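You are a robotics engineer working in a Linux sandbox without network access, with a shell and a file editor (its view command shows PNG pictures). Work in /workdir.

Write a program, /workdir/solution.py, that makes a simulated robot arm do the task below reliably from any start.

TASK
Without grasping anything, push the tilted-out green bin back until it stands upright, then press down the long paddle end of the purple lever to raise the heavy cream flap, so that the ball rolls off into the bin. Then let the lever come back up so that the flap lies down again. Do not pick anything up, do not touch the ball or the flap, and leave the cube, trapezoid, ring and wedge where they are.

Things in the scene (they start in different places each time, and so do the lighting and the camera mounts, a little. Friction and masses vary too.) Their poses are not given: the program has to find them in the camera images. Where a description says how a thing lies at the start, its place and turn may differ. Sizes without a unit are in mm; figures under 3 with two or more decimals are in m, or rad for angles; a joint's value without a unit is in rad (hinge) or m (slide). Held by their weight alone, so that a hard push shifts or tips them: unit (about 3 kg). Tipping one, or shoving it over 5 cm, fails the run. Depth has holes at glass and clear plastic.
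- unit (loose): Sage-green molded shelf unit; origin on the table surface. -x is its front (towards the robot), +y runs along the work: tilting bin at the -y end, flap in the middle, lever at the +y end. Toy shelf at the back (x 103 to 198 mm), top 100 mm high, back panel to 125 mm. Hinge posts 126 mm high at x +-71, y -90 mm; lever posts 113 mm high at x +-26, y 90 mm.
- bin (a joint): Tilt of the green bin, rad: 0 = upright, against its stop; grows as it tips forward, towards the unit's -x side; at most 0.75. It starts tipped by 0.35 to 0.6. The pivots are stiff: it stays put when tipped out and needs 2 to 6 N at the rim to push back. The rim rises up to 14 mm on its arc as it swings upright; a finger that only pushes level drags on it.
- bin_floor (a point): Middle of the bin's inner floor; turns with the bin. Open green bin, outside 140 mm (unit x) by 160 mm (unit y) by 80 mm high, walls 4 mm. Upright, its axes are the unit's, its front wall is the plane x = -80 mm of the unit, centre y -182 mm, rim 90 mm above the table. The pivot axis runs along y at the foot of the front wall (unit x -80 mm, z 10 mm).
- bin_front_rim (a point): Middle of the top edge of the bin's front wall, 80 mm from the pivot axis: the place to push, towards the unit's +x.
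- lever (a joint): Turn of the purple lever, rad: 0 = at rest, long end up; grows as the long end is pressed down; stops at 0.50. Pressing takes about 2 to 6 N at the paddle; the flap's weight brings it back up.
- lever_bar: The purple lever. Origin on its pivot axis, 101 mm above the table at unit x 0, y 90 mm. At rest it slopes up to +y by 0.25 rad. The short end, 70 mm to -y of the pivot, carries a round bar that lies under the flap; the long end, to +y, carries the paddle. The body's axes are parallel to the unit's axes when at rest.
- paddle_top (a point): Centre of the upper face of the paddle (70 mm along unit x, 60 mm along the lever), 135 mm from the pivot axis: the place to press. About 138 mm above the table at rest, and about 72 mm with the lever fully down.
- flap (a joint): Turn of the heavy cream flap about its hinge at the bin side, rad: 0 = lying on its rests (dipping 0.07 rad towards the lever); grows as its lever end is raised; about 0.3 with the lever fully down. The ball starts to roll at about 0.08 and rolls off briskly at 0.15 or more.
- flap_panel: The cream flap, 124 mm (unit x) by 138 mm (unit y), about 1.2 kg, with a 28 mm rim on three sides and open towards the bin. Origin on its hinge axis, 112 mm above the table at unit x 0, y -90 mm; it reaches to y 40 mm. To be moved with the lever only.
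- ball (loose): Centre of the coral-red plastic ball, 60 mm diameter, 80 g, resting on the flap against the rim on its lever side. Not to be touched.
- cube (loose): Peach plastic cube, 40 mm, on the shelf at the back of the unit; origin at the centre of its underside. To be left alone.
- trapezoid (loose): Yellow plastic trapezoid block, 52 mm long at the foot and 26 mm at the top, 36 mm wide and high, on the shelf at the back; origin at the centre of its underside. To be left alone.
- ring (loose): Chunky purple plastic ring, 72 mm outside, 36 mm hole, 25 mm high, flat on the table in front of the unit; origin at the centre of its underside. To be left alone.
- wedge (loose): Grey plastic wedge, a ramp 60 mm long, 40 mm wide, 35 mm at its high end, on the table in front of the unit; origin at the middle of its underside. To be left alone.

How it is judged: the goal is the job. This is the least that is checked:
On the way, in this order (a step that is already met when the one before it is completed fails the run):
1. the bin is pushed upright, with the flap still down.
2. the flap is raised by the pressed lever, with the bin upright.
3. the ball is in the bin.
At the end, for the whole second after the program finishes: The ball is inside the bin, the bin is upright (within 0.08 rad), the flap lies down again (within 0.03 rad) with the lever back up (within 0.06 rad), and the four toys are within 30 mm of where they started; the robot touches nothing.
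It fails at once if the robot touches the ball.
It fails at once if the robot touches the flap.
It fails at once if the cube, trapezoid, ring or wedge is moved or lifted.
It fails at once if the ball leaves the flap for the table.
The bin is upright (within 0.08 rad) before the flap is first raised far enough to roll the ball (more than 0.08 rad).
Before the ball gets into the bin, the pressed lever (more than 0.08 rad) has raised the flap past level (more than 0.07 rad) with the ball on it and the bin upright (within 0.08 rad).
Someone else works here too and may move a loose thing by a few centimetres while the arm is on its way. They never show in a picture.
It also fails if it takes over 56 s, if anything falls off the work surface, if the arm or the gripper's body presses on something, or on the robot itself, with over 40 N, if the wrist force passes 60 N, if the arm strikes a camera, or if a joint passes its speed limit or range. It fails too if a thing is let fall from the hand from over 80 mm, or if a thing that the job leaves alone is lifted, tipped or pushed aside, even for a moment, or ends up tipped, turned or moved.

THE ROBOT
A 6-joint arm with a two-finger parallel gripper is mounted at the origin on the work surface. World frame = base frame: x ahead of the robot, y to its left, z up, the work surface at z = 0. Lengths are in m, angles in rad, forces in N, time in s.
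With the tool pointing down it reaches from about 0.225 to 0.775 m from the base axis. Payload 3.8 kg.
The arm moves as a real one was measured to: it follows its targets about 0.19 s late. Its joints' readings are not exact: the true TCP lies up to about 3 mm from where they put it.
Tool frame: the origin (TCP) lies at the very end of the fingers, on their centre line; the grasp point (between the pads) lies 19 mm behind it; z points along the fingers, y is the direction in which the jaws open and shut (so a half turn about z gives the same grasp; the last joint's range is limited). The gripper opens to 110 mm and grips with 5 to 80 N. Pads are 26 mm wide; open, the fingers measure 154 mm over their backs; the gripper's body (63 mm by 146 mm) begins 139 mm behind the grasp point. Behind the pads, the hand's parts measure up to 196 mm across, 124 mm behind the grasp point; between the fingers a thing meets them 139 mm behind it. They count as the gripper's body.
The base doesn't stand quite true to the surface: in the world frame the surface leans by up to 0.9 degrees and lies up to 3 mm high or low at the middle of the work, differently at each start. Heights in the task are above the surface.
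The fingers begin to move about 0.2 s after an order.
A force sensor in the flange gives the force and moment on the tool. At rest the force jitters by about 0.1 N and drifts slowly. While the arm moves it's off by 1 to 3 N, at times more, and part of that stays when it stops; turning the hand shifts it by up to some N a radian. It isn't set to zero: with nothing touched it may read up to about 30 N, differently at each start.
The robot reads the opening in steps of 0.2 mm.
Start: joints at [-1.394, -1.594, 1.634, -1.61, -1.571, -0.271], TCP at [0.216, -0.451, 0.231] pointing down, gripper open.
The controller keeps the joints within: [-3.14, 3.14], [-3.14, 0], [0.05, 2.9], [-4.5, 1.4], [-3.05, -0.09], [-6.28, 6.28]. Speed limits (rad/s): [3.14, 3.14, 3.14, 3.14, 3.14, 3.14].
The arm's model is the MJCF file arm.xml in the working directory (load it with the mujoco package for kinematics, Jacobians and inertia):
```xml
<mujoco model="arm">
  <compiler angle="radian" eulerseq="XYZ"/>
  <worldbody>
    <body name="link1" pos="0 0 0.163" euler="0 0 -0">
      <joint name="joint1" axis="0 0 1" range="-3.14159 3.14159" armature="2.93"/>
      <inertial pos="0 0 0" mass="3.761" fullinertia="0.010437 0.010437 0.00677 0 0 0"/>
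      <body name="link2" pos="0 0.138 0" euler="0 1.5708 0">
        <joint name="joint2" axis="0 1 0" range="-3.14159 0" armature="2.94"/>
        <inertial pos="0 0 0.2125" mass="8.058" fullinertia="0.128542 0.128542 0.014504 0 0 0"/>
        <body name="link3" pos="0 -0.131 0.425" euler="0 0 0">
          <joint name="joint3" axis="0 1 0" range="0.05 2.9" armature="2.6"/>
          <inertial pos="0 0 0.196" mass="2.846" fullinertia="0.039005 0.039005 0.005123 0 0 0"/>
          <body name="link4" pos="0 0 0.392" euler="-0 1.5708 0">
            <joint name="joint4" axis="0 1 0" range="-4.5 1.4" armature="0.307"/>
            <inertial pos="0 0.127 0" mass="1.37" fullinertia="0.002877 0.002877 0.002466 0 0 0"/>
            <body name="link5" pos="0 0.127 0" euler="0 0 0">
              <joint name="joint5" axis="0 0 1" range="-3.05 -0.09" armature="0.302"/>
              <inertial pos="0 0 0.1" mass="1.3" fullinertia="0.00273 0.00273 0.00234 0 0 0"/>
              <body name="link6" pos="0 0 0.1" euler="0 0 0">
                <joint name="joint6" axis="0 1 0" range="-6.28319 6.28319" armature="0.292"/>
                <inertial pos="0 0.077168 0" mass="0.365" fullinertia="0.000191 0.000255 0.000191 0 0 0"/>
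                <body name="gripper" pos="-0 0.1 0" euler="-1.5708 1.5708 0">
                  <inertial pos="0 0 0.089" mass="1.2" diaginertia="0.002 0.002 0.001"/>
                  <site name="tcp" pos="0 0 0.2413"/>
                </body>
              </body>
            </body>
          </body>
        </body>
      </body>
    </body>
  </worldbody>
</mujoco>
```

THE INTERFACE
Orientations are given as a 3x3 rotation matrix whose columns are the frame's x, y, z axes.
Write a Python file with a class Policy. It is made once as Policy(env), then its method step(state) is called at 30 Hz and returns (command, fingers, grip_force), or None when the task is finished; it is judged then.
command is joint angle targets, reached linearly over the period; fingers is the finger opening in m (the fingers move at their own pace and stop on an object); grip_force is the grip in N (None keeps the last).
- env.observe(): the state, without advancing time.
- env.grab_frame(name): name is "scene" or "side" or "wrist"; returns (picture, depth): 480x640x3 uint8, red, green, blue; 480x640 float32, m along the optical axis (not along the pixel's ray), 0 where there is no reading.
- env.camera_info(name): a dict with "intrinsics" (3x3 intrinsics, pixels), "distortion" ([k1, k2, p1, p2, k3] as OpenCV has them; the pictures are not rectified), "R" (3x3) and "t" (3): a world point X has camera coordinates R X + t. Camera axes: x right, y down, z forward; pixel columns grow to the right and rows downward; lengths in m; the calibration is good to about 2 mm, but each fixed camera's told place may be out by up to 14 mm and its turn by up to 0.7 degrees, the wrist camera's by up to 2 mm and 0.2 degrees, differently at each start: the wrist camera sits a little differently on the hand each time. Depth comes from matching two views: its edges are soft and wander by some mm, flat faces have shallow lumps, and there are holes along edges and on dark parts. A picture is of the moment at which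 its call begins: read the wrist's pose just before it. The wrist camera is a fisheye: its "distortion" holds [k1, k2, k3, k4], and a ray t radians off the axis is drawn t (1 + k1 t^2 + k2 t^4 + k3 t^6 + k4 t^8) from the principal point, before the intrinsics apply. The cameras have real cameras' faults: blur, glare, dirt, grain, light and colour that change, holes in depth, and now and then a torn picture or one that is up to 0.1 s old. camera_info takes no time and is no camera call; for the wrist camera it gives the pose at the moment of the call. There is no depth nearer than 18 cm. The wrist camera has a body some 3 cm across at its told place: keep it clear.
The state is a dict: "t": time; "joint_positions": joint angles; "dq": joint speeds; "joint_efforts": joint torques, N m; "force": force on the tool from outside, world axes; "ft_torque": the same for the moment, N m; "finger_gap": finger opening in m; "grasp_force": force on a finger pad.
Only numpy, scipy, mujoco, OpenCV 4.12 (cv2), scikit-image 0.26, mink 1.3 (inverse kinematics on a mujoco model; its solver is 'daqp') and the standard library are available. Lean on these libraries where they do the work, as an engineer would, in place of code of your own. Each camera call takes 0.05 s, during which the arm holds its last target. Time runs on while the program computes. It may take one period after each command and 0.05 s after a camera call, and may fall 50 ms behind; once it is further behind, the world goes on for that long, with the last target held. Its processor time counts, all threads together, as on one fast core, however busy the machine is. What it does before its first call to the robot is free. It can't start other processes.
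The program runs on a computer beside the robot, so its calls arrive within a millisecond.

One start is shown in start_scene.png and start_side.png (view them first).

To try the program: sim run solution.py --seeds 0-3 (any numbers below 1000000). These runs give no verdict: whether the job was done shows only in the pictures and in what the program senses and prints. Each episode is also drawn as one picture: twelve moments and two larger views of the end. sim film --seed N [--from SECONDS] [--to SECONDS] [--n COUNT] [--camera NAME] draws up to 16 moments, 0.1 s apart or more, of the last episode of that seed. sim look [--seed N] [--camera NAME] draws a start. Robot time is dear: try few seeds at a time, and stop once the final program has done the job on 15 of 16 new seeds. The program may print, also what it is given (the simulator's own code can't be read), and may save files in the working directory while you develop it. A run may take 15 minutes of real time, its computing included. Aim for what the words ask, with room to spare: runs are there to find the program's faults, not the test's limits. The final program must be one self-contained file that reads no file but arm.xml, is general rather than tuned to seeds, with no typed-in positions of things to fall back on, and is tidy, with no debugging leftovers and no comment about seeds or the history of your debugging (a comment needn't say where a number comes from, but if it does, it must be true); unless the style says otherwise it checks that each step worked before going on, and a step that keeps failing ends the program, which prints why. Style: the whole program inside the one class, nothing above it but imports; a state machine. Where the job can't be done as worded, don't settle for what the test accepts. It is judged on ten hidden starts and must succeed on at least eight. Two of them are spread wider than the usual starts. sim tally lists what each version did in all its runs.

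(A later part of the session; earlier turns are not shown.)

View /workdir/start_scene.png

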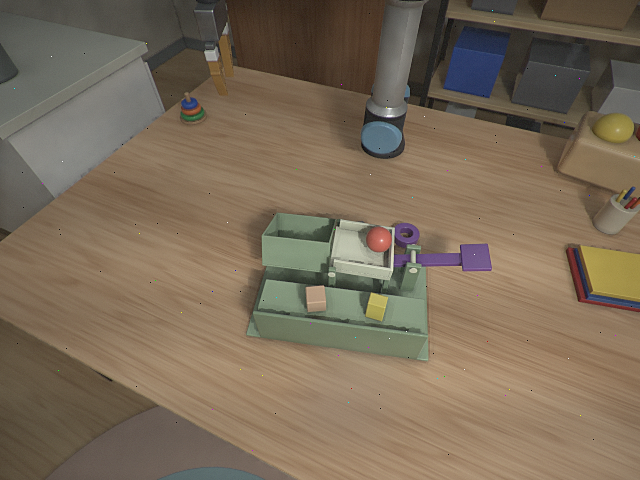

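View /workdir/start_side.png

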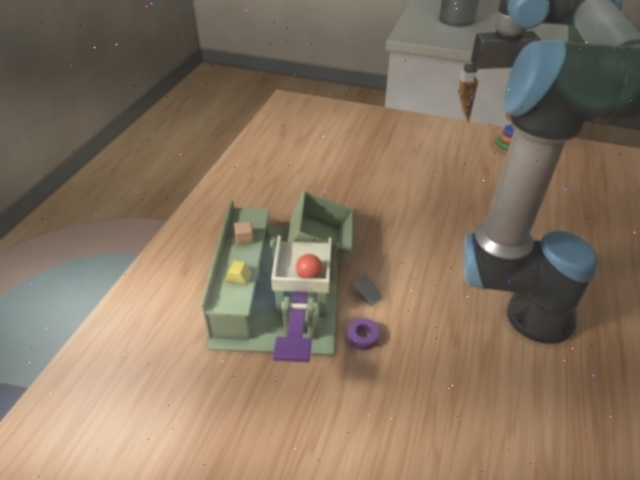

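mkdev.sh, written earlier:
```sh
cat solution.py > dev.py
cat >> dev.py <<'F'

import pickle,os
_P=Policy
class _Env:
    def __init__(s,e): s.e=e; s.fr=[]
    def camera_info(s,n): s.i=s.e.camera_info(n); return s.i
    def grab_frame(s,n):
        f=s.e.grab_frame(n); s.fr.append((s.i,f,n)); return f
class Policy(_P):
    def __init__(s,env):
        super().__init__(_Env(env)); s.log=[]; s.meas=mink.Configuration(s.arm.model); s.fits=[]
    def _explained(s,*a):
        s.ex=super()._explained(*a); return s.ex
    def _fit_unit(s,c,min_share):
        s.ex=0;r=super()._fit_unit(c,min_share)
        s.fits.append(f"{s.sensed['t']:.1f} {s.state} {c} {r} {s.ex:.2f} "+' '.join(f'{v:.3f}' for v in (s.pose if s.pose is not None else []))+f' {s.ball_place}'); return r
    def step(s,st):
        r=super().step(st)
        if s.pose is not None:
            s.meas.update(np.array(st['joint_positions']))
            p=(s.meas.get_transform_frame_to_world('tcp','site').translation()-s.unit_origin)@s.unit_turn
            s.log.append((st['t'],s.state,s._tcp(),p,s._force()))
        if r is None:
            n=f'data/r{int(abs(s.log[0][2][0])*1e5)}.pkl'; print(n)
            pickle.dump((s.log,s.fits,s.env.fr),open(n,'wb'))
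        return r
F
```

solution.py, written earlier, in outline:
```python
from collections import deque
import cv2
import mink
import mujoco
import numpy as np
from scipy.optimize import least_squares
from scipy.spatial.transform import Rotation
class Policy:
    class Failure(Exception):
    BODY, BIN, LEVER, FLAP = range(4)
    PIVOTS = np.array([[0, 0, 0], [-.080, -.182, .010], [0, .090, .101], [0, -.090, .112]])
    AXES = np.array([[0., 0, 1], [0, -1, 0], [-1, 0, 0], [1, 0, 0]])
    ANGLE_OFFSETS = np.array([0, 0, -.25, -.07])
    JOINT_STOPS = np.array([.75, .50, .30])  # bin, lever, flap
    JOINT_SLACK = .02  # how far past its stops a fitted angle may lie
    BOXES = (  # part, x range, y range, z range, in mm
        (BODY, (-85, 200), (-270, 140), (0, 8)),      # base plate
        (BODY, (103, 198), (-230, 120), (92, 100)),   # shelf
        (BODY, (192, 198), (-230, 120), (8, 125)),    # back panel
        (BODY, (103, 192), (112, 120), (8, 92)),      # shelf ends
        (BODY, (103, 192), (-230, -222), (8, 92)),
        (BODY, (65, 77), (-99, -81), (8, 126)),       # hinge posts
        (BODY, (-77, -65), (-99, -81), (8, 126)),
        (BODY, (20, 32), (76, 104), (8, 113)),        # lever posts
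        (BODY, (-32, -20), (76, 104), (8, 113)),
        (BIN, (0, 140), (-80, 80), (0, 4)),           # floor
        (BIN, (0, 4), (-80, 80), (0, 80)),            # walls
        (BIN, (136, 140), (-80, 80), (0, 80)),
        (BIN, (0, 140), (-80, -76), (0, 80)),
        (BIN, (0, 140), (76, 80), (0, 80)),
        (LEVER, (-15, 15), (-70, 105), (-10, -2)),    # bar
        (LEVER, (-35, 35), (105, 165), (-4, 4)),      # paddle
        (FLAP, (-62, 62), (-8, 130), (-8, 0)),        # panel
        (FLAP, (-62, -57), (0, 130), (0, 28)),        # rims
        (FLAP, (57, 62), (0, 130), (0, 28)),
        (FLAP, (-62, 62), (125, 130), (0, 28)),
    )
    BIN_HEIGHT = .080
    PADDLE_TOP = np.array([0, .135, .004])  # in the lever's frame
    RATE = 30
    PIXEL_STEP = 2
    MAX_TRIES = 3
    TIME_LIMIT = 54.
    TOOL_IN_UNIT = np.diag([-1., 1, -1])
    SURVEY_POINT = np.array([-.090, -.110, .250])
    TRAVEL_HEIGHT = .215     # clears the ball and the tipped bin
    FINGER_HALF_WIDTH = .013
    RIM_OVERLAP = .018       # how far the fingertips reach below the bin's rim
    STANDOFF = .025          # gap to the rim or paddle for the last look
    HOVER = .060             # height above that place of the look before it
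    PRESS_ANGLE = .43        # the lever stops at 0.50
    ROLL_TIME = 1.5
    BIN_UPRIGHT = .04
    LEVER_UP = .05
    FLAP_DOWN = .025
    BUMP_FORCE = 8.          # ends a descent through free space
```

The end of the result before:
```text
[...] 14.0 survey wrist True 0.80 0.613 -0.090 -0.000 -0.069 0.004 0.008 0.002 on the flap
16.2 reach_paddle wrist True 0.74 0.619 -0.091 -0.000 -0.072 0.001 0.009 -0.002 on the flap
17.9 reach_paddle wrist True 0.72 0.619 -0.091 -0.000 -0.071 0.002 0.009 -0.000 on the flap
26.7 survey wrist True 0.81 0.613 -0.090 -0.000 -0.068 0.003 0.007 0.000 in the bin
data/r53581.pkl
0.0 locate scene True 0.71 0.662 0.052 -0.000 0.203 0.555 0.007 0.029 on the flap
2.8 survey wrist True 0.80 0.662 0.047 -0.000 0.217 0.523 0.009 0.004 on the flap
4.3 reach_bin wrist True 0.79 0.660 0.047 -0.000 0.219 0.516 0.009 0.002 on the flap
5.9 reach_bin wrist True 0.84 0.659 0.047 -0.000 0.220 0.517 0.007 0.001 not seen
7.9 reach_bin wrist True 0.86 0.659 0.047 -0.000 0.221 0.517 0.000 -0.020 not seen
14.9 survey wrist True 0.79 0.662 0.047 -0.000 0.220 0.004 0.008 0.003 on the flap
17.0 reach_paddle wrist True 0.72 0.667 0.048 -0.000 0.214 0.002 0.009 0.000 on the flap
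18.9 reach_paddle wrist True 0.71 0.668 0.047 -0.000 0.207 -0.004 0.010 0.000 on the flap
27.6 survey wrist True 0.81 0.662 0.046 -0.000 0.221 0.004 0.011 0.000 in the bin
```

```bash
cd /workdir; cat > cmp.py <<'E'
import pickle,cv2,numpy as np,glob
T=[]
for f in sorted(glob.glob('data/r*')):
    fr=pickle.load(open(f,'rb'))[2]
    T.append(np.hstack([np.clip(a*(130/a.mean()),0,255).astype('u1') for a in [fr[i][1][0][0:300,50:470,::-1] for i in (2,-1)]]))
while len(T)%2: T.append(T[0]*0)
for k in range(0,len(T),8):
    t=T[k:k+8];cv2.imwrite(f'pics/cmp{k//8}.png',np.vstack([np.hstack(t[i:i+2]) for i in range(0,len(t),2)]))
E
python cmp.py
cat > reach.py <<'E'
import numpy as np,itertools
from solution import Policy
from scipy.spatial.transform import Rotation as R
q0=np.array([-1.394,-1.594,1.634,-1.61,-1.571,-0.271])
p=Policy(None);p.forces.append(np.zeros(3))
for x,y,yaw in itertools.product((.44,.72),(-.22,.22),(-.55,0,.55)):
    p.arm.update(q0);p.unit_turn=R.from_rotvec([0,0,yaw]).as_matrix();p.unit_origin=np.array([x,y,0]);p.pose=np.r_[x,y,0,yaw,.65,0,0]
    Q=[]
    try:
        b=p._rim_contact(p._rim_lean())-[.025,0,0];d=p._paddle_contact(0)
        for g in (p._travel(p.SURVEY_POINT),p._travel(np.r_[b[:2],.215]),p._move(b),p._travel(p.SURVEY_POINT),p._travel(np.r_[d[:2],.215]),p._move(p._paddle_contact(.43)),p._travel(p.SURVEY_POINT)):
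            for _ in g: Q.append(p.arm.q)
        r='ok'
    except p.Failure as e: r=str(e)
    Q=np.array(Q);W=lambda v:np.hypot(*(p.unit_origin+p.unit_turn@v)[:2]).round(2)
    print(x,y,yaw,r,W(b),W(d),(abs(np.diff(Q,axis=0)).max()*30).round(2),Q[:,2].min().round(2),Q[:,2].max().round(2))
E
python reach.py
```

View /workdir/pics/cmp0.png

```text
0.44 -0.22 -0.55 ok 0.35 0.56 1.35 1.53 2.33
0.44 -0.22 0 ok 0.49 0.44 1.28 1.63 2.09
0.44 -0.22 0.55 ok 0.61 0.33 1.3 1.38 2.33
0.44 0.22 -0.55 ok 0.25 0.69 1.6 1.09 2.5
0.44 0.22 0 ok 0.28 0.62 1.38 1.33 2.46
0.44 0.22 0.55 ok 0.39 0.52 1.33 1.62 2.24
0.72 -0.22 -0.55 the unit lies out of the arm's reach 0.56 0.84 2.2 0.26 1.81
0.72 -0.22 0 ok 0.68 0.72 1.14 0.9 1.63
0.72 -0.22 0.55 ok 0.82 0.61 1.69 0.3 1.66
0.72 0.22 -0.55 the unit lies out of the arm's reach 0.51 0.93 2.35 0.7 1.97
0.72 0.22 0 the unit lies out of the arm's reach 0.55 0.84 2.41 0.31 1.84
0.72 0.22 0.55 ok 0.67 0.73 1.15 0.92 1.7
```

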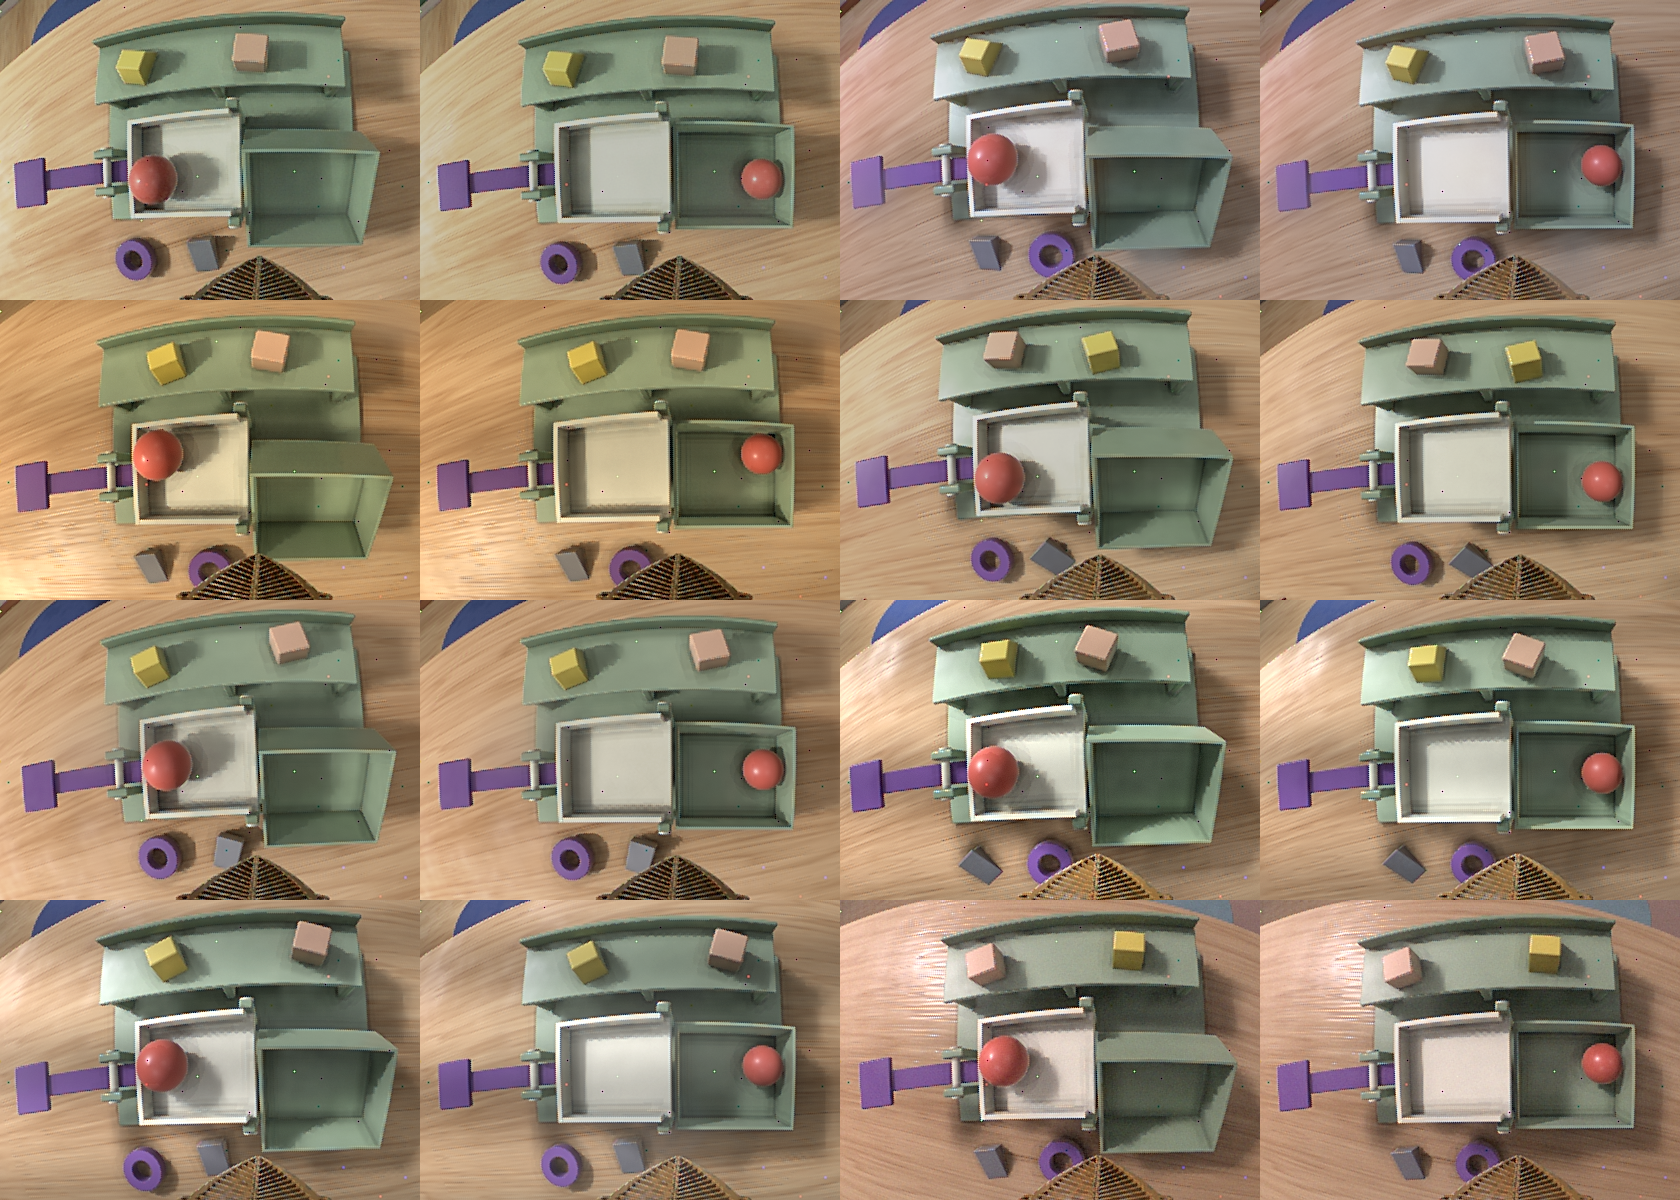

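```bash
cd /workdir; cp solution.py inj.py; cat >> inj.py <<'E'

_P=Policy
class Policy(_P):
    """fault injection"""
    nb=0;npd=0;mode=None
    def _reach_bin(s):
        s.nb+=1
        if s.mode is None: s.mode=int(s.pose[3]>0); print('mode',s.mode)
        if s.nb==1 and s.mode==0:
            d=np.array([.03,.03,0]); s.unit_origin=s.unit_origin+d; s.pose[:3]+=d
        return (yield from super()._reach_bin())
    def _push_bin(s):
        s.FINGER_HALF_WIDTH=.030 if (s.nb==1 and s.mode==1) else .013
        r=yield from super()._push_bin()
        s.FINGER_HALF_WIDTH=.013
        return r
    def _press_paddle(s):
        s.npd+=1; s.PRESS_ANGLE=.07 if (s.npd==1 and s.mode==0) else .43
        return (yield from super()._press_paddle())
E
sim run inj.py --seeds 0-1; sed -n 1,270p solution.py
```

```text
seed 0: ran (42.78 s, 1.57 s of it while the program computed)
  peaks (forces smoothed over 0.04 s; joint_speed as a share of its limit): {'wrist_N': 8.16, 'joint_speed': 0.32}
  printed:
    2.4 s: bin 0.511, lever 0.014, flap 0.001 rad, ball on the flap
    mode 0
    The unit has been moved.
    15.8 s: bin 0.002, lever 0.013, flap 0.002 rad, ball on the flap
    28.5 s: bin 0.003, lever 0.012, flap 0.003 rad, ball on the flap
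    41.4 s: bin 0.003, lever 0.011, flap 0.001 rad, ball in the bin
    Done: the ball is in the upright bin, the lever is up and the flap is down.
seed 1: ran (41.11 s, 1.32 s of it while the program computed)
  peaks (forces smoothed over 0.04 s; joint_speed as a share of its limit): {'wrist_N': 6.41, 'joint_speed': 0.33}
  printed:
    2.6 s: bin 0.599, lever 0.010, flap 0.001 rad, ball on the flap
    mode 1
    15.8 s: bin 0.136, lever 0.011, flap 0.003 rad, ball on the flap
    27.0 s: bin 0.001, lever 0.012, flap 0.002 rad, ball on the flap
    39.7 s: bin 0.002, lever 0.008, flap 0.002 rad, ball in the bin
    Done: the ball is in the upright bin, the lever is up and the flap is down.
seed 0 drawn, picture: /workdir/pics/film_21_0.png
seed 1 drawn, picture: /workdir/pics/film_21_1.png
2 run
from collections import deque

import cv2
import mink
import mujoco
import numpy as np
from scipy.optimize import least_squares
from scipy.spatial.transform import Rotation


class Policy:
    """Pushes the bin upright, then presses the lever so the ball rolls into it.

    A state machine: every state is a generator that yields once per control
    period and returns the name of the next state.

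        locate -> survey -> reach_bin -> push_bin -> survey
                         -> reach_paddle -> press_paddle -> survey
                         -> done | failed

    `survey` looks at the whole unit from above, so it both checks the last
    step and picks the next. The unit's pose and joint angles come from fitting
    a box model to depth pictures. The shut fingers do the pushing. Positions
    are in the unit's frame, in metres, unless they are called world.
    """

    class Failure(Exception):
        """Ends the program; its text says why."""

    # The unit's parts. The moving ones turn about (pivot, axis) by their joint
    # angle plus an offset, and their boxes are given relative to the pivot.
    BODY, BIN, LEVER, FLAP = range(4)
    PIVOTS = np.array([[0, 0, 0], [-.080, -.182, .010], [0, .090, .101], [0, -.090, .112]])
    AXES = np.array([[0., 0, 1], [0, -1, 0], [-1, 0, 0], [1, 0, 0]])
    ANGLE_OFFSETS = np.array([0, 0, -.25, -.07])
    JOINT_STOPS = np.array([.75, .50, .30])  # bin, lever, flap
    JOINT_SLACK = .02  # how far past its stops a fitted angle may lie
    BOXES = (  # part, x range, y range, z range, in mm
        (BODY, (-85, 200), (-270, 140), (0, 8)),      # base plate
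        (BODY, (103, 198), (-230, 120), (92, 100)),   # shelf
        (BODY, (192, 198), (-230, 120), (8, 125)),    # back panel
        (BODY, (103, 192), (112, 120), (8, 92)),      # shelf ends
        (BODY, (103, 192), (-230, -222), (8, 92)),
        (BODY, (65, 77), (-99, -81), (8, 126)),       # hinge posts
        (BODY, (-77, -65), (-99, -81), (8, 126)),
        (BODY, (20, 32), (76, 104), (8, 113)),        # lever posts
        (BODY, (-32, -20), (76, 104), (8, 113)),
        (BIN, (0, 140), (-80, 80), (0, 4)),           # floor
        (BIN, (0, 4), (-80, 80), (0, 80)),            # walls
        (BIN, (136, 140), (-80, 80), (0, 80)),
        (BIN, (0, 140), (-80, -76), (0, 80)),
        (BIN, (0, 140), (76, 80), (0, 80)),
        (LEVER, (-15, 15), (-70, 105), (-10, -2)),    # bar
        (LEVER, (-35, 35), (105, 165), (-4, 4)),      # paddle
        (FLAP, (-62, 62), (-8, 130), (-8, 0)),        # panel
        (FLAP, (-62, -57), (0, 130), (0, 28)),        # rims
        (FLAP, (57, 62), (0, 130), (0, 28)),
        (FLAP, (-62, 62), (125, 130), (0, 28)),
    )
    BIN_HEIGHT = .080
    PADDLE_TOP = np.array([0, .135, .004])  # in the lever's frame

    RATE = 30
    PIXEL_STEP = 2
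    MAX_TRIES = 3
    TIME_LIMIT = 54.

    # The tool points down with the wrist camera on the unit's +x side.
    TOOL_IN_UNIT = np.diag([-1., 1, -1])
    SURVEY_POINT = np.array([-.090, -.110, .250])
    TRAVEL_HEIGHT = .215     # clears the ball and the tipped bin
    FINGER_HALF_WIDTH = .013
    RIM_OVERLAP = .018       # how far the fingertips reach below the bin's rim
    STANDOFF = .025          # gap to the rim or paddle for the last look
    HOVER = .060             # height above that place of the look before it
    PRESS_ANGLE = .43        # the lever stops at 0.50
    ROLL_TIME = 1.5

    # What a survey accepts, in rad.
    BIN_UPRIGHT = .04
    LEVER_UP = .05
    FLAP_DOWN = .025

    # Forces, in N.
    BUMP_FORCE = 8.          # ends a descent through free space
    MAX_PUSH_FORCE = 13.     # ends any push or press
    STOP_FORCE_RISE = 3.5    # rise over the pivots' friction that marks the bin's stop
    PADDLE_FORCE = 1.        # least load that shows the paddle is under the fingers

    def __init__(self, env):
        self.env = env
        model = mujoco.MjModel.from_xml_path("arm.xml")
        self.arm = mink.Configuration(model)  # holds the commanded joint angles
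        self.tcp_task = mink.FrameTask("tcp", "site", position_cost=1., orientation_cost=.3)
        self._build_faces()
        self.rays = {}

        self.pose = None  # last fit of the unit, see _part_frames
        self.unit_turn = self.unit_origin = None  # the unit's frame in the world
        self.ball_place = None
        self.sensed = None
        self.forces = deque(maxlen=8)
        self.force_zero = np.zeros(3)
        self.tries = {}

        self.states = {
            "locate": self._locate,
            "survey": self._survey,
            "reach_bin": self._reach_bin,
            "push_bin": self._push_bin,
            "reach_paddle": self._reach_paddle,
            "press_paddle": self._press_paddle,
        }
        self.state = "locate"
        self.activity = self._locate()

    def step(self, state):
        if self.sensed is None:
            self.arm.update(np.array(state["joint_positions"]))
        self.sensed = state
        self.forces.append(np.array(state["force"]))
        while self.state in self.states:
            try:
                if state["t"] > self.TIME_LIMIT:
                    raise self.Failure("out of time")
                next(self.activity)
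                return self.arm.q, 0., 10.
            except StopIteration as finished:
                self.state = finished.value
                if self.state in self.states:
                    self.activity = self.states[self.state]()
            except self.Failure as failure:
                print(f"Failed in state {self.state}: {failure}.")
                self.state = "failed"
        return None

    # ---------------------------------------------------------------- states

    def _locate(self):
        """Finds the unit roughly, with a fixed camera."""
        for camera in ("scene", "scene", "side", "scene", "side"):
            if self._fit_unit(camera, min_share=.4):
                return "survey"
            yield from self._hold(.2)
        raise self.Failure("the unit is not to be seen in the fixed cameras")

    def _survey(self):
        """Looks at the unit from above and decides what is left to do."""
        for _ in range(self.MAX_TRIES):
            yield from self._travel(self.SURVEY_POINT)
            if not (yield from self._look()):
                trouble = "the unit cannot be measured from above"
                continue
            bin_tilt, lever, flap = self.pose[4:]
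            print(f"{self.sensed['t']:.1f} s: bin {bin_tilt:.3f}, lever {lever:.3f}, "
                  f"flap {flap:.3f} rad, ball {self.ball_place}")
            if lever > self.LEVER_UP or flap > self.FLAP_DOWN:
                trouble = "the lever is not up with the flap down"
            elif bin_tilt > self.BIN_UPRIGHT:
                self._count_try("pushing the bin upright")
                return "reach_bin"
            elif self.ball_place == "on the flap":
                self._count_try("rolling the ball off the flap")
                return "reach_paddle"
            elif self.ball_place == "in the bin":
                print("Done: the ball is in the upright bin, the lever is up and the flap is down.")
                return "done"
            else:
                trouble = "the ball is neither on the flap nor in the bin"
        raise self.Failure(trouble)

    def _reach_bin(self):
        """Brings the fingers down in front of the bin's rim."""
        def start():
            return self._rim_contact(self._rim_lean()) - [self.STANDOFF, 0, 0]

        yield from self._approach(start, "getting in front of the bin")
        return "push_bin"

    def _push_bin(self):
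        """Follows the rim's arc, slowly at the end, until the bin meets its stop."""
        fast, slow, slow_zone, overtravel = .035, .005, .008, .006
        contact_lean = self._rim_lean()
        lean = contact_lean + self.STANDOFF
        loads = deque(maxlen=self.RATE)
        self._zero_force()
        while lean > -overtravel:
            lean -= np.clip(slow + 3 * (lean - slow_zone), slow, fast) / self.RATE
            on_arc = min(lean, contact_lean)
            self._command(self._rim_contact(on_arc) - [lean - on_arc, 0, 0])
            yield
            loads.append(-self._force()[0])
            at_stop = lean < slow_zone and loads[-1] > np.median(loads) + self.STOP_FORCE_RISE
            if at_stop or np.linalg.norm(self._force()) > self.MAX_PUSH_FORCE:
                break
        yield from self._move(self._tcp() - [.015, 0, 0], min_time=.3)
        return "survey"

    def _reach_paddle(self):
        """Brings the fingers to just above the paddle."""
        def start():
            return self._paddle_contact(0) + [0, 0, self.STANDOFF]

        yield from self._approach(start, "getting above the paddle")
        return "press_paddle"

    def _press_paddle(self):
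        """Presses the paddle along its arc, waits for the ball and eases it back up."""
        self._zero_force()
        angle = 0
        if (yield from self._move(self._paddle_contact(0), self.MAX_PUSH_FORCE, min_time=.7)):
            for angle in self.PRESS_ANGLE * self._ease(1.6):
                self._command(self._paddle_contact(angle))
                yield
                if np.linalg.norm(self._force()) > self.MAX_PUSH_FORCE:
                    angle = max(0, angle - .1)
                    yield from self._move(self._paddle_contact(angle), min_time=.2)
                    break
            yield from self._hold(self.ROLL_TIME)
            if self._force()[2] < self.PADDLE_FORCE:
                print("The paddle was not felt under the fingers.")
            for back in angle * (1 - self._ease(1.6)):
                self._command(self._paddle_contact(back))
                yield
        return "survey"

    def _count_try(self, job):
        self.tries[job] = self.tries.get(job, 0) + 1
        if self.tries[job] > self.MAX_TRIES:
            raise self.Failure(f"{job} did not work in {self.MAX_TRIES} tries")

    # -------------------------------------------------------- contact points

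    def _rim_lean(self):
        """How far the bin's front rim stands in front of its upright place."""
        return self.BIN_HEIGHT * np.sin(self.pose[4])

    def _rim_contact(self, lean):
        """The TCP at which the fingers' edge touches a rim that leans out by `lean`."""
        height = np.sqrt(self.BIN_HEIGHT ** 2 - lean ** 2)
        return self.PIVOTS[self.BIN] + [-lean - self.FINGER_HALF_WIDTH, 0, height - self.RIM_OVERLAP]

    def _paddle_contact(self, angle):
        """The middle of the paddle's upper face at a lever angle."""
        turn = Rotation.from_rotvec(self.AXES[self.LEVER] * (angle + self.ANGLE_OFFSETS[self.LEVER]))
        return self.PIVOTS[self.LEVER] + turn.apply(self.PADDLE_TOP)

    # ---------------------------------------------------------------- motion

    def _tool_pose(self):
        return self.arm.get_transform_frame_to_world("tcp", "site")

    def _tcp(self):
        """The commanded TCP."""
        return (self._tool_pose().translation() - self.unit_origin) @ self.unit_turn

    def _zero_force(self):
        self.force_zero = np.mean(self.forces, 0)

    def _force(self):
        """The smoothed force on the tool since the last zeroing."""
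        return (np.mean(list(self.forces)[-3:], 0) - self.force_zero) @ self.unit_turn

    def _command(self, point, world_turn=None):
        """Sets the joint targets that put the TCP at `point`."""
        if world_turn is None:
            world_turn = mink.SO3.from_matrix(self.unit_turn @ self.TOOL_IN_UNIT)
        target = self.unit_origin + self.unit_turn @ point
        self.tcp_task.set_target(mink.SE3.from_rotation_and_translation(world_turn, target))
        before = self.arm.q
```

```bash
cd /workdir; sim run solution.py --seeds 100-107 --film; sim run solution.py --seeds 52000-52007 --film
```

```text
seed 100: ran (28.49 s, 0.84 s of it while the program computed)
  peaks (forces smoothed over 0.04 s; joint_speed as a share of its limit): {'wrist_N': 7.54, 'joint_speed': 0.31}
  printed:
    2.3 s: bin 0.567, lever 0.007, flap -0.000 rad, ball on the flap
    14.5 s: bin 0.006, lever 0.007, flap -0.001 rad, ball on the flap
    27.1 s: bin 0.004, lever 0.009, flap -0.001 rad, ball in the bin
    Done: the ball is in the upright bin, the lever is up and the flap is down.
seed 101: ran (28.74 s, 0.69 s of it while the program computed)
  peaks (forces smoothed over 0.04 s; joint_speed as a share of its limit): {'wrist_N': 7.47, 'joint_speed': 0.35}
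  printed:
    2.8 s: bin 0.567, lever 0.010, flap 0.000 rad, ball on the flap
    14.8 s: bin 0.001, lever 0.009, flap -0.000 rad, ball on the flap
    27.4 s: bin 0.002, lever 0.010, flap 0.001 rad, ball in the bin
    Done: the ball is in the upright bin, the lever is up and the flap is down.
seed 102: ran (27.79 s, 0.74 s of it while the program computed)
  peaks (forces smoothed over 0.04 s; joint_speed as a share of its limit): {'wrist_N': 5.27, 'joint_speed': 0.35}
  printed:
    2.2 s: bin 0.536, lever 0.011, flap 0.001 rad, ball on the flap
    13.8 s: bin -0.001, lever 0.010, flap 0.001 rad, ball on the flap
    26.4 s: bin -0.001, lever 0.013, flap 0.003 rad, ball in the bin
    Done: the ball is in the upright bin, the lever is up and the flap is down.
seed 103: ran (28.27 s, 0.79 s of it while the program computed)
  peaks (forces smoothed over 0.04 s; joint_speed as a share of its limit): {'wrist_N': 5.0, 'joint_speed': 0.29}
  printed:
    2.6 s: bin 0.402, lever 0.012, flap 0.003 rad, ball on the flap
    14.3 s: bin -0.000, lever 0.011, flap 0.002 rad, ball on the flap
    26.9 s: bin -0.000, lever 0.011, flap 0.001 rad, ball in the bin
    Done: the ball is in the upright bin, the lever is up and the flap is down.
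seed 104: ran (28.27 s, 0.75 s of it while the program computed)
  peaks (forces smoothed over 0.04 s; joint_speed as a share of its limit): {'wrist_N': 5.56, 'joint_speed': 0.32}
  printed:
    2.2 s: bin 0.599, lever 0.008, flap 0.000 rad, ball on the flap
    14.3 s: bin 0.002, lever 0.007, flap 0.003 rad, ball on the flap
    26.9 s: bin 0.004, lever 0.009, flap 0.002 rad, ball in the bin
    Done: the ball is in the upright bin, the lever is up and the flap is down.
seed 105: ran (28.11 s, 0.96 s of it while the program computed)
  peaks (forces smoothed over 0.04 s; joint_speed as a share of its limit): {'wrist_N': 6.73, 'joint_speed': 0.33}
  printed:
    2.4 s: bin 0.445, lever 0.009, flap 0.002 rad, ball on the flap
    13.9 s: bin 0.000, lever 0.010, flap 0.002 rad, ball on the flap
    26.7 s: bin 0.002, lever 0.007, flap 0.002 rad, ball in the bin
    Done: the ball is in the upright bin, the lever is up and the flap is down.
seed 106: ran (28.09 s, 0.97 s of it while the program computed)
  peaks (forces smoothed over 0.04 s; joint_speed as a share of its limit): {'wrist_N': 6.51, 'joint_speed': 0.33}
  printed:
    2.5 s: bin 0.371, lever 0.010, flap 0.001 rad, ball on the flap
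    13.9 s: bin 0.000, lever 0.011, flap 0.001 rad, ball on the flap
    26.7 s: bin -0.002, lever 0.013, flap -0.000 rad, ball in the bin
    Done: the ball is in the upright bin, the lever is up and the flap is down.
seed 107: ran (28.48 s, 0.9 s of it while the program computed)
  peaks (forces smoothed over 0.04 s; joint_speed as a share of its limit): {'wrist_N': 7.94, 'joint_speed': 0.36}
  printed:
    2.5 s: bin 0.536, lever 0.012, flap 0.003 rad, ball on the flap
    14.3 s: bin 0.001, lever 0.011, flap 0.001 rad, ball on the flap
    27.1 s: bin 0.003, lever 0.007, flap 0.003 rad, ball in the bin
    Done: the ball is in the upright bin, the lever is up and the flap is down.
seed 100 drawn, picture: /workdir/pics/film_29_100.png
seed 101 drawn, picture: /workdir/pics/film_29_101.png
seed 102 drawn, picture: /workdir/pics/film_29_102.png
seed 103 drawn, picture: /workdir/pics/film_29_103.png
seed 104 drawn, picture: /workdir/pics/film_29_104.png
seed 105 drawn, picture: /workdir/pics/film_29_105.png
seed 106 drawn, picture: /workdir/pics/film_29_106.png
seed 107 drawn, picture: /workdir/pics/film_29_107.png
8 run
seed 52000: ran (28.06 s, 0.54 s of it while the program computed)
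  peaks (forces smoothed over 0.04 s; joint_speed as a share of its limit): {'wrist_N': 5.36, 'joint_speed': 0.31}
  printed:
    2.6 s: bin 0.601, lever 0.011, flap 0.003 rad, ball on the flap
    14.1 s: bin 0.001, lever 0.010, flap 0.000 rad, ball on the flap
    26.7 s: bin 0.001, lever 0.009, flap 0.001 rad, ball in the bin
    Done: the ball is in the upright bin, the lever is up and the flap is down.
seed 52001: ran (28.6 s, 0.78 s of it while the program computed)
  peaks (forces smoothed over 0.04 s; joint_speed as a share of its limit): {'wrist_N': 7.24, 'joint_speed': 0.32}
  printed:
    2.5 s: bin 0.539, lever 0.014, flap 0.004 rad, ball on the flap
    14.5 s: bin -0.003, lever 0.011, flap 0.004 rad, ball on the flap
    27.2 s: bin -0.003, lever 0.012, flap 0.004 rad, ball in the bin
    Done: the ball is in the upright bin, the lever is up and the flap is down.
seed 52002: ran (28.0 s, 0.68 s of it while the program computed)
  peaks (forces smoothed over 0.04 s; joint_speed as a share of its limit): {'wrist_N': 5.08, 'joint_speed': 0.35}
  printed:
    2.6 s: bin 0.445, lever 0.012, flap 0.001 rad, ball on the flap
    13.9 s: bin -0.001, lever 0.011, flap 0.001 rad, ball on the flap
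    26.6 s: bin 0.002, lever 0.009, flap 0.002 rad, ball in the bin
    Done: the ball is in the upright bin, the lever is up and the flap is down.
seed 52003: ran (27.78 s, 0.67 s of it while the program computed)
  peaks (forces smoothed over 0.04 s; joint_speed as a share of its limit): {'wrist_N': 5.56, 'joint_speed': 0.3}
  printed:
    2.5 s: bin 0.423, lever 0.009, flap 0.001 rad, ball on the flap
    13.7 s: bin 0.003, lever 0.008, flap 0.000 rad, ball on the flap
    26.4 s: bin 0.003, lever 0.010, flap -0.001 rad, ball in the bin
    Done: the ball is in the upright bin, the lever is up and the flap is down.
seed 52004: ran (28.72 s, 0.94 s of it while the program computed)
  peaks (forces smoothed over 0.04 s; joint_speed as a share of its limit): {'wrist_N': 7.26, 'joint_speed': 0.26}
  printed:
    2.7 s: bin 0.542, lever 0.008, flap 0.001 rad, ball on the flap
    14.6 s: bin 0.004, lever 0.008, flap 0.000 rad, ball on the flap
    27.3 s: bin 0.004, lever 0.011, flap 0.000 rad, ball in the bin
    Done: the ball is in the upright bin, the lever is up and the flap is down.
seed 52005: ran (27.95 s, 0.73 s of it while the program computed)
  peaks (forces smoothed over 0.04 s; joint_speed as a share of its limit): {'wrist_N': 6.98, 'joint_speed': 0.32}
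  printed:
    2.4 s: bin 0.463, lever 0.011, flap 0.004 rad, ball on the flap
    14.0 s: bin -0.003, lever 0.014, flap 0.002 rad, ball on the flap
    26.6 s: bin -0.004, lever 0.010, flap 0.001 rad, ball in the bin
    Done: the ball is in the upright bin, the lever is up and the flap is down.
seed 52006: ran (27.46 s, 0.57 s of it while the program computed)
  peaks (forces smoothed over 0.04 s; joint_speed as a share of its limit): {'wrist_N': 6.5, 'joint_speed': 0.34}
  printed:
    2.1 s: bin 0.514, lever 0.011, flap 0.002 rad, ball on the flap
    13.5 s: bin 0.002, lever 0.011, flap 0.003 rad, ball on the flap
    26.0 s: bin 0.001, lever 0.010, flap 0.001 rad, ball in the bin
    Done: the ball is in the upright bin, the lever is up and the flap is down.
seed 52007: ran (27.98 s, 0.67 s of it while the program computed)
  peaks (forces smoothed over 0.04 s; joint_speed as a share of its limit): {'wrist_N': 6.5, 'joint_speed': 0.26}
  printed:
    2.6 s: bin 0.411, lever 0.008, flap -0.001 rad, ball on the flap
    13.9 s: bin 0.004, lever 0.009, flap 0.000 rad, ball on the flap
    26.6 s: bin 0.005, lever 0.009, flap 0.001 rad, ball in the bin
    Done: the ball is in the upright bin, the lever is up and the flap is down.
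seed 52000 drawn, picture: /workdir/pics/film_37_52000.png
seed 52001 drawn, picture: /workdir/pics/film_37_52001.png
seed 52002 drawn, picture: /workdir/pics/film_37_52002.png
seed 52003 drawn, picture: /workdir/pics/film_37_52003.png
seed 52004 drawn, picture: /workdir/pics/film_37_52004.png
seed 52005 drawn, picture: /workdir/pics/film_37_52005.png
seed 52006 drawn, picture: /workdir/pics/film_37_52006.png
seed 52007 drawn, picture: /workdir/pics/film_37_52007.png
8 run
```

```bash
cd /workdir; python - <<'E'
import cv2,glob,numpy as np
T=[]
for f in sorted(glob.glob('pics/film_29_*')+glob.glob('pics/film_37_*')):
    a=cv2.imread(f)
    c=lambda x:cv2.resize(x[50:190,50:230],(270,210),interpolation=cv2.INTER_CUBIC)
    T.append(np.hstack([c(a[:225,:300]),c(a[450:675,900:]),cv2.resize(a[745:945,120:380],(273,210))]))
cv2.imwrite('pics/d.png',np.vstack([np.hstack(T[i:i+2]) for i in range(0,16,2)]))
E
sim tally; mkdir -p dev && mv cap.py m.py lib.py show.py stress.py reach.py cmp.py inj.py dev.py mkdev.sh data dev/; ls
```

View /workdir/pics/d.png

```text
version 1, cap.py: 6 runs, on seeds 0-5; peak wrist force 0 N, highest fall 0 mm, largest shift of a thing to be left alone 0 mm
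version 2, cap.py: 3 runs, on seeds 0-2; peak wrist force 1 N, highest fall 0 mm, largest shift of a thing to be left alone 0 mm
version 3, dev.py: 2 runs, on seeds 0-1; peak wrist force 8 N, highest fall 70 mm, largest shift of a thing to be left alone 0 mm
version 4, dev.py: 8 runs, on seeds 10-17; peak wrist force 8 N, highest fall 74 mm, largest shift of a thing to be left alone 0 mm
version 5, inj.py: 2 runs, on seeds 0-1; peak wrist force 8 N, highest fall 67 mm, largest shift of a thing to be left alone 0 mm
version 6, solution.py as it stands: 16 runs, on seeds 100-107,52000-52007; peak wrist force 8 N, highest fall 75 mm, largest shift of a thing to be left alone 0 mm
arm.xml
dev
pics
solution.py
start_scene.png
start_side.png
```

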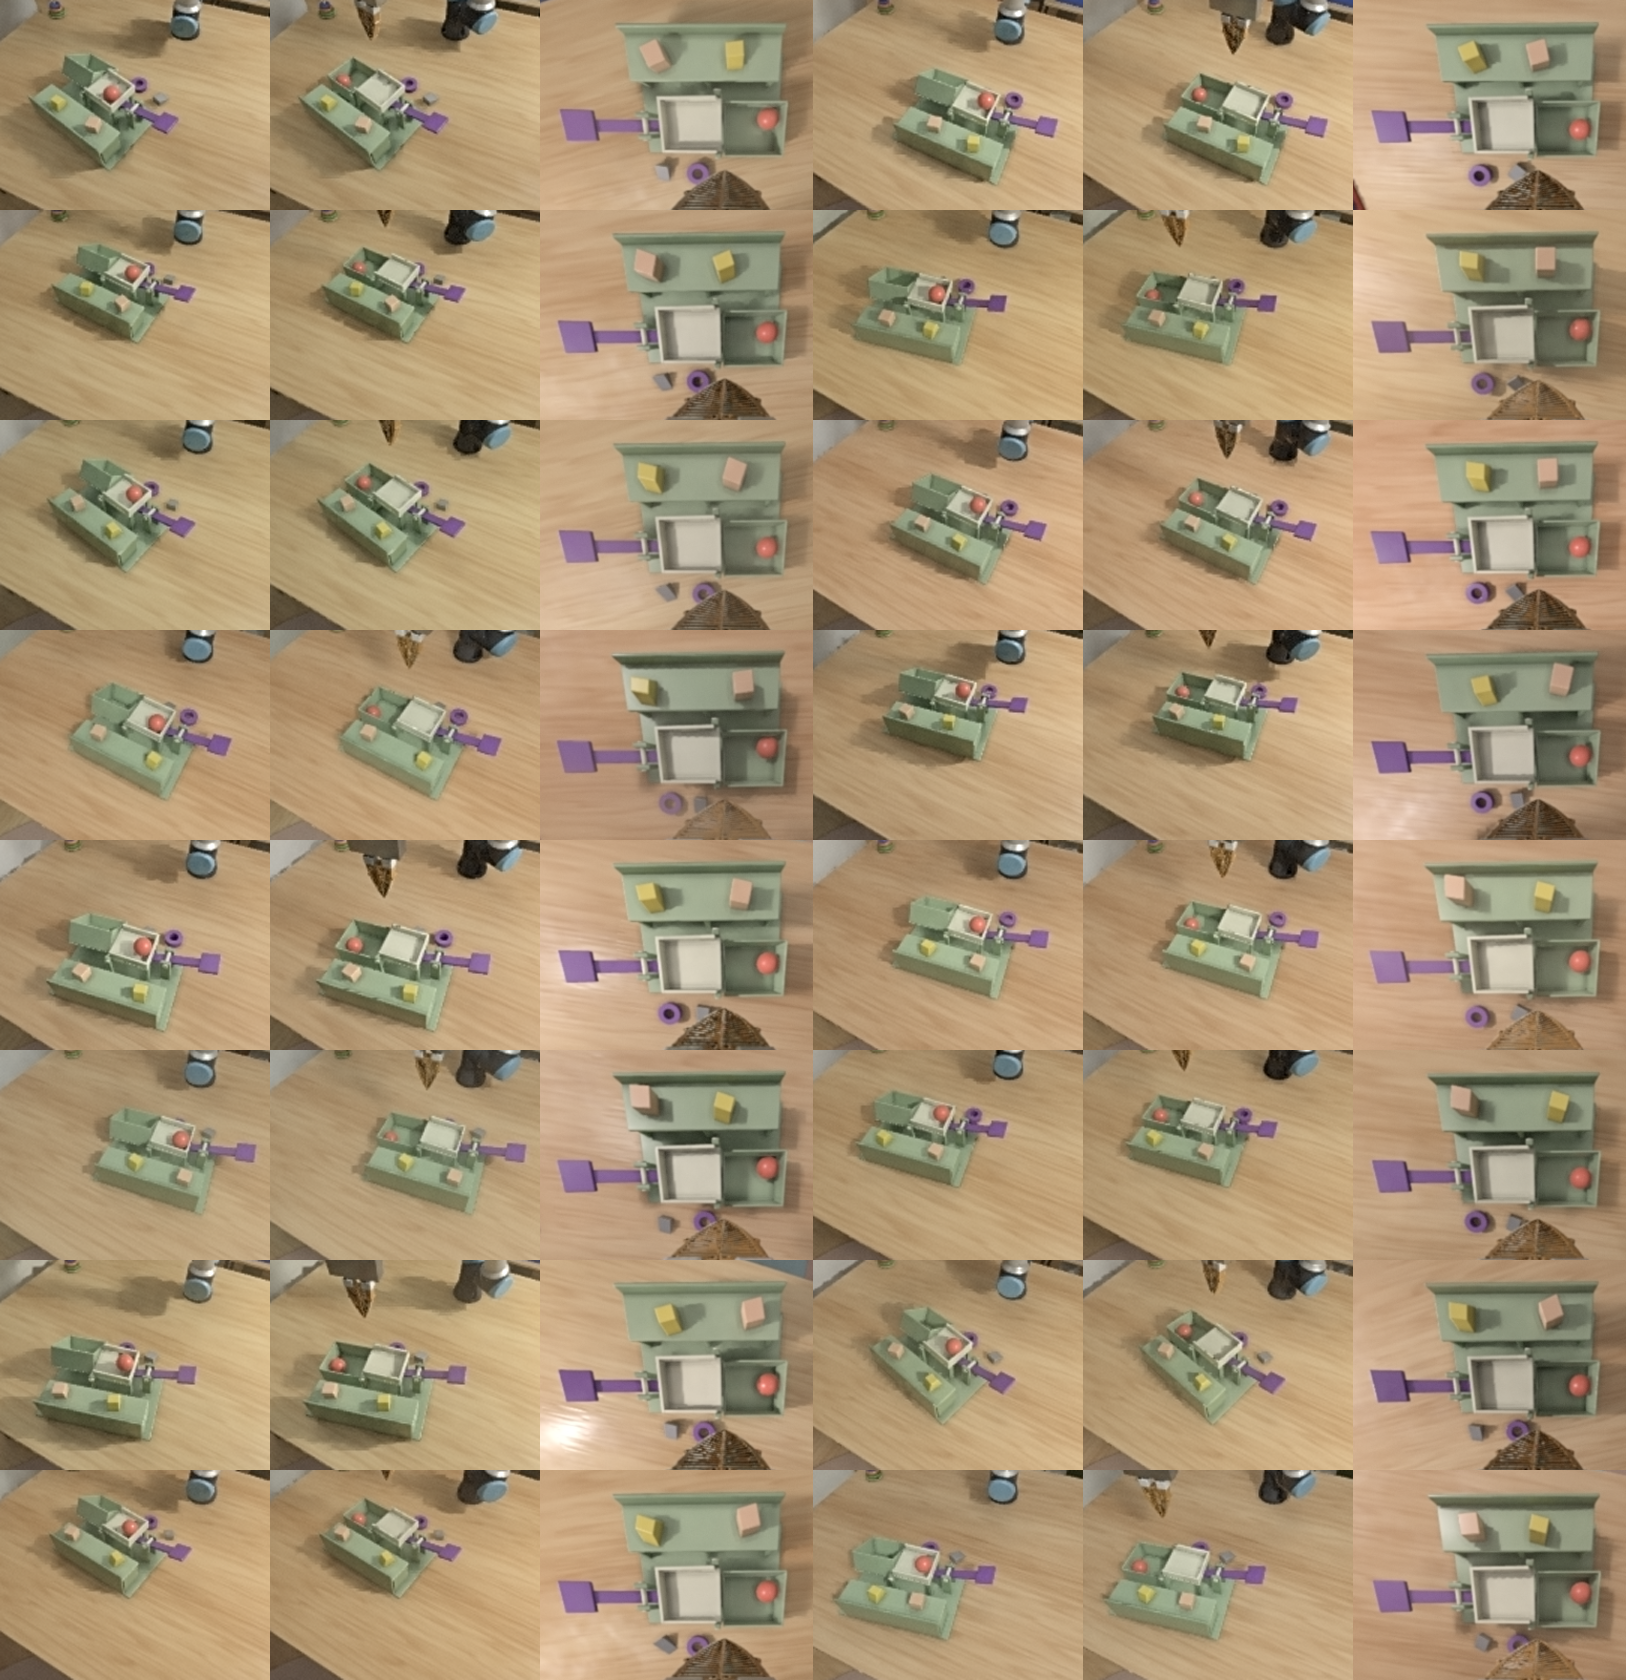

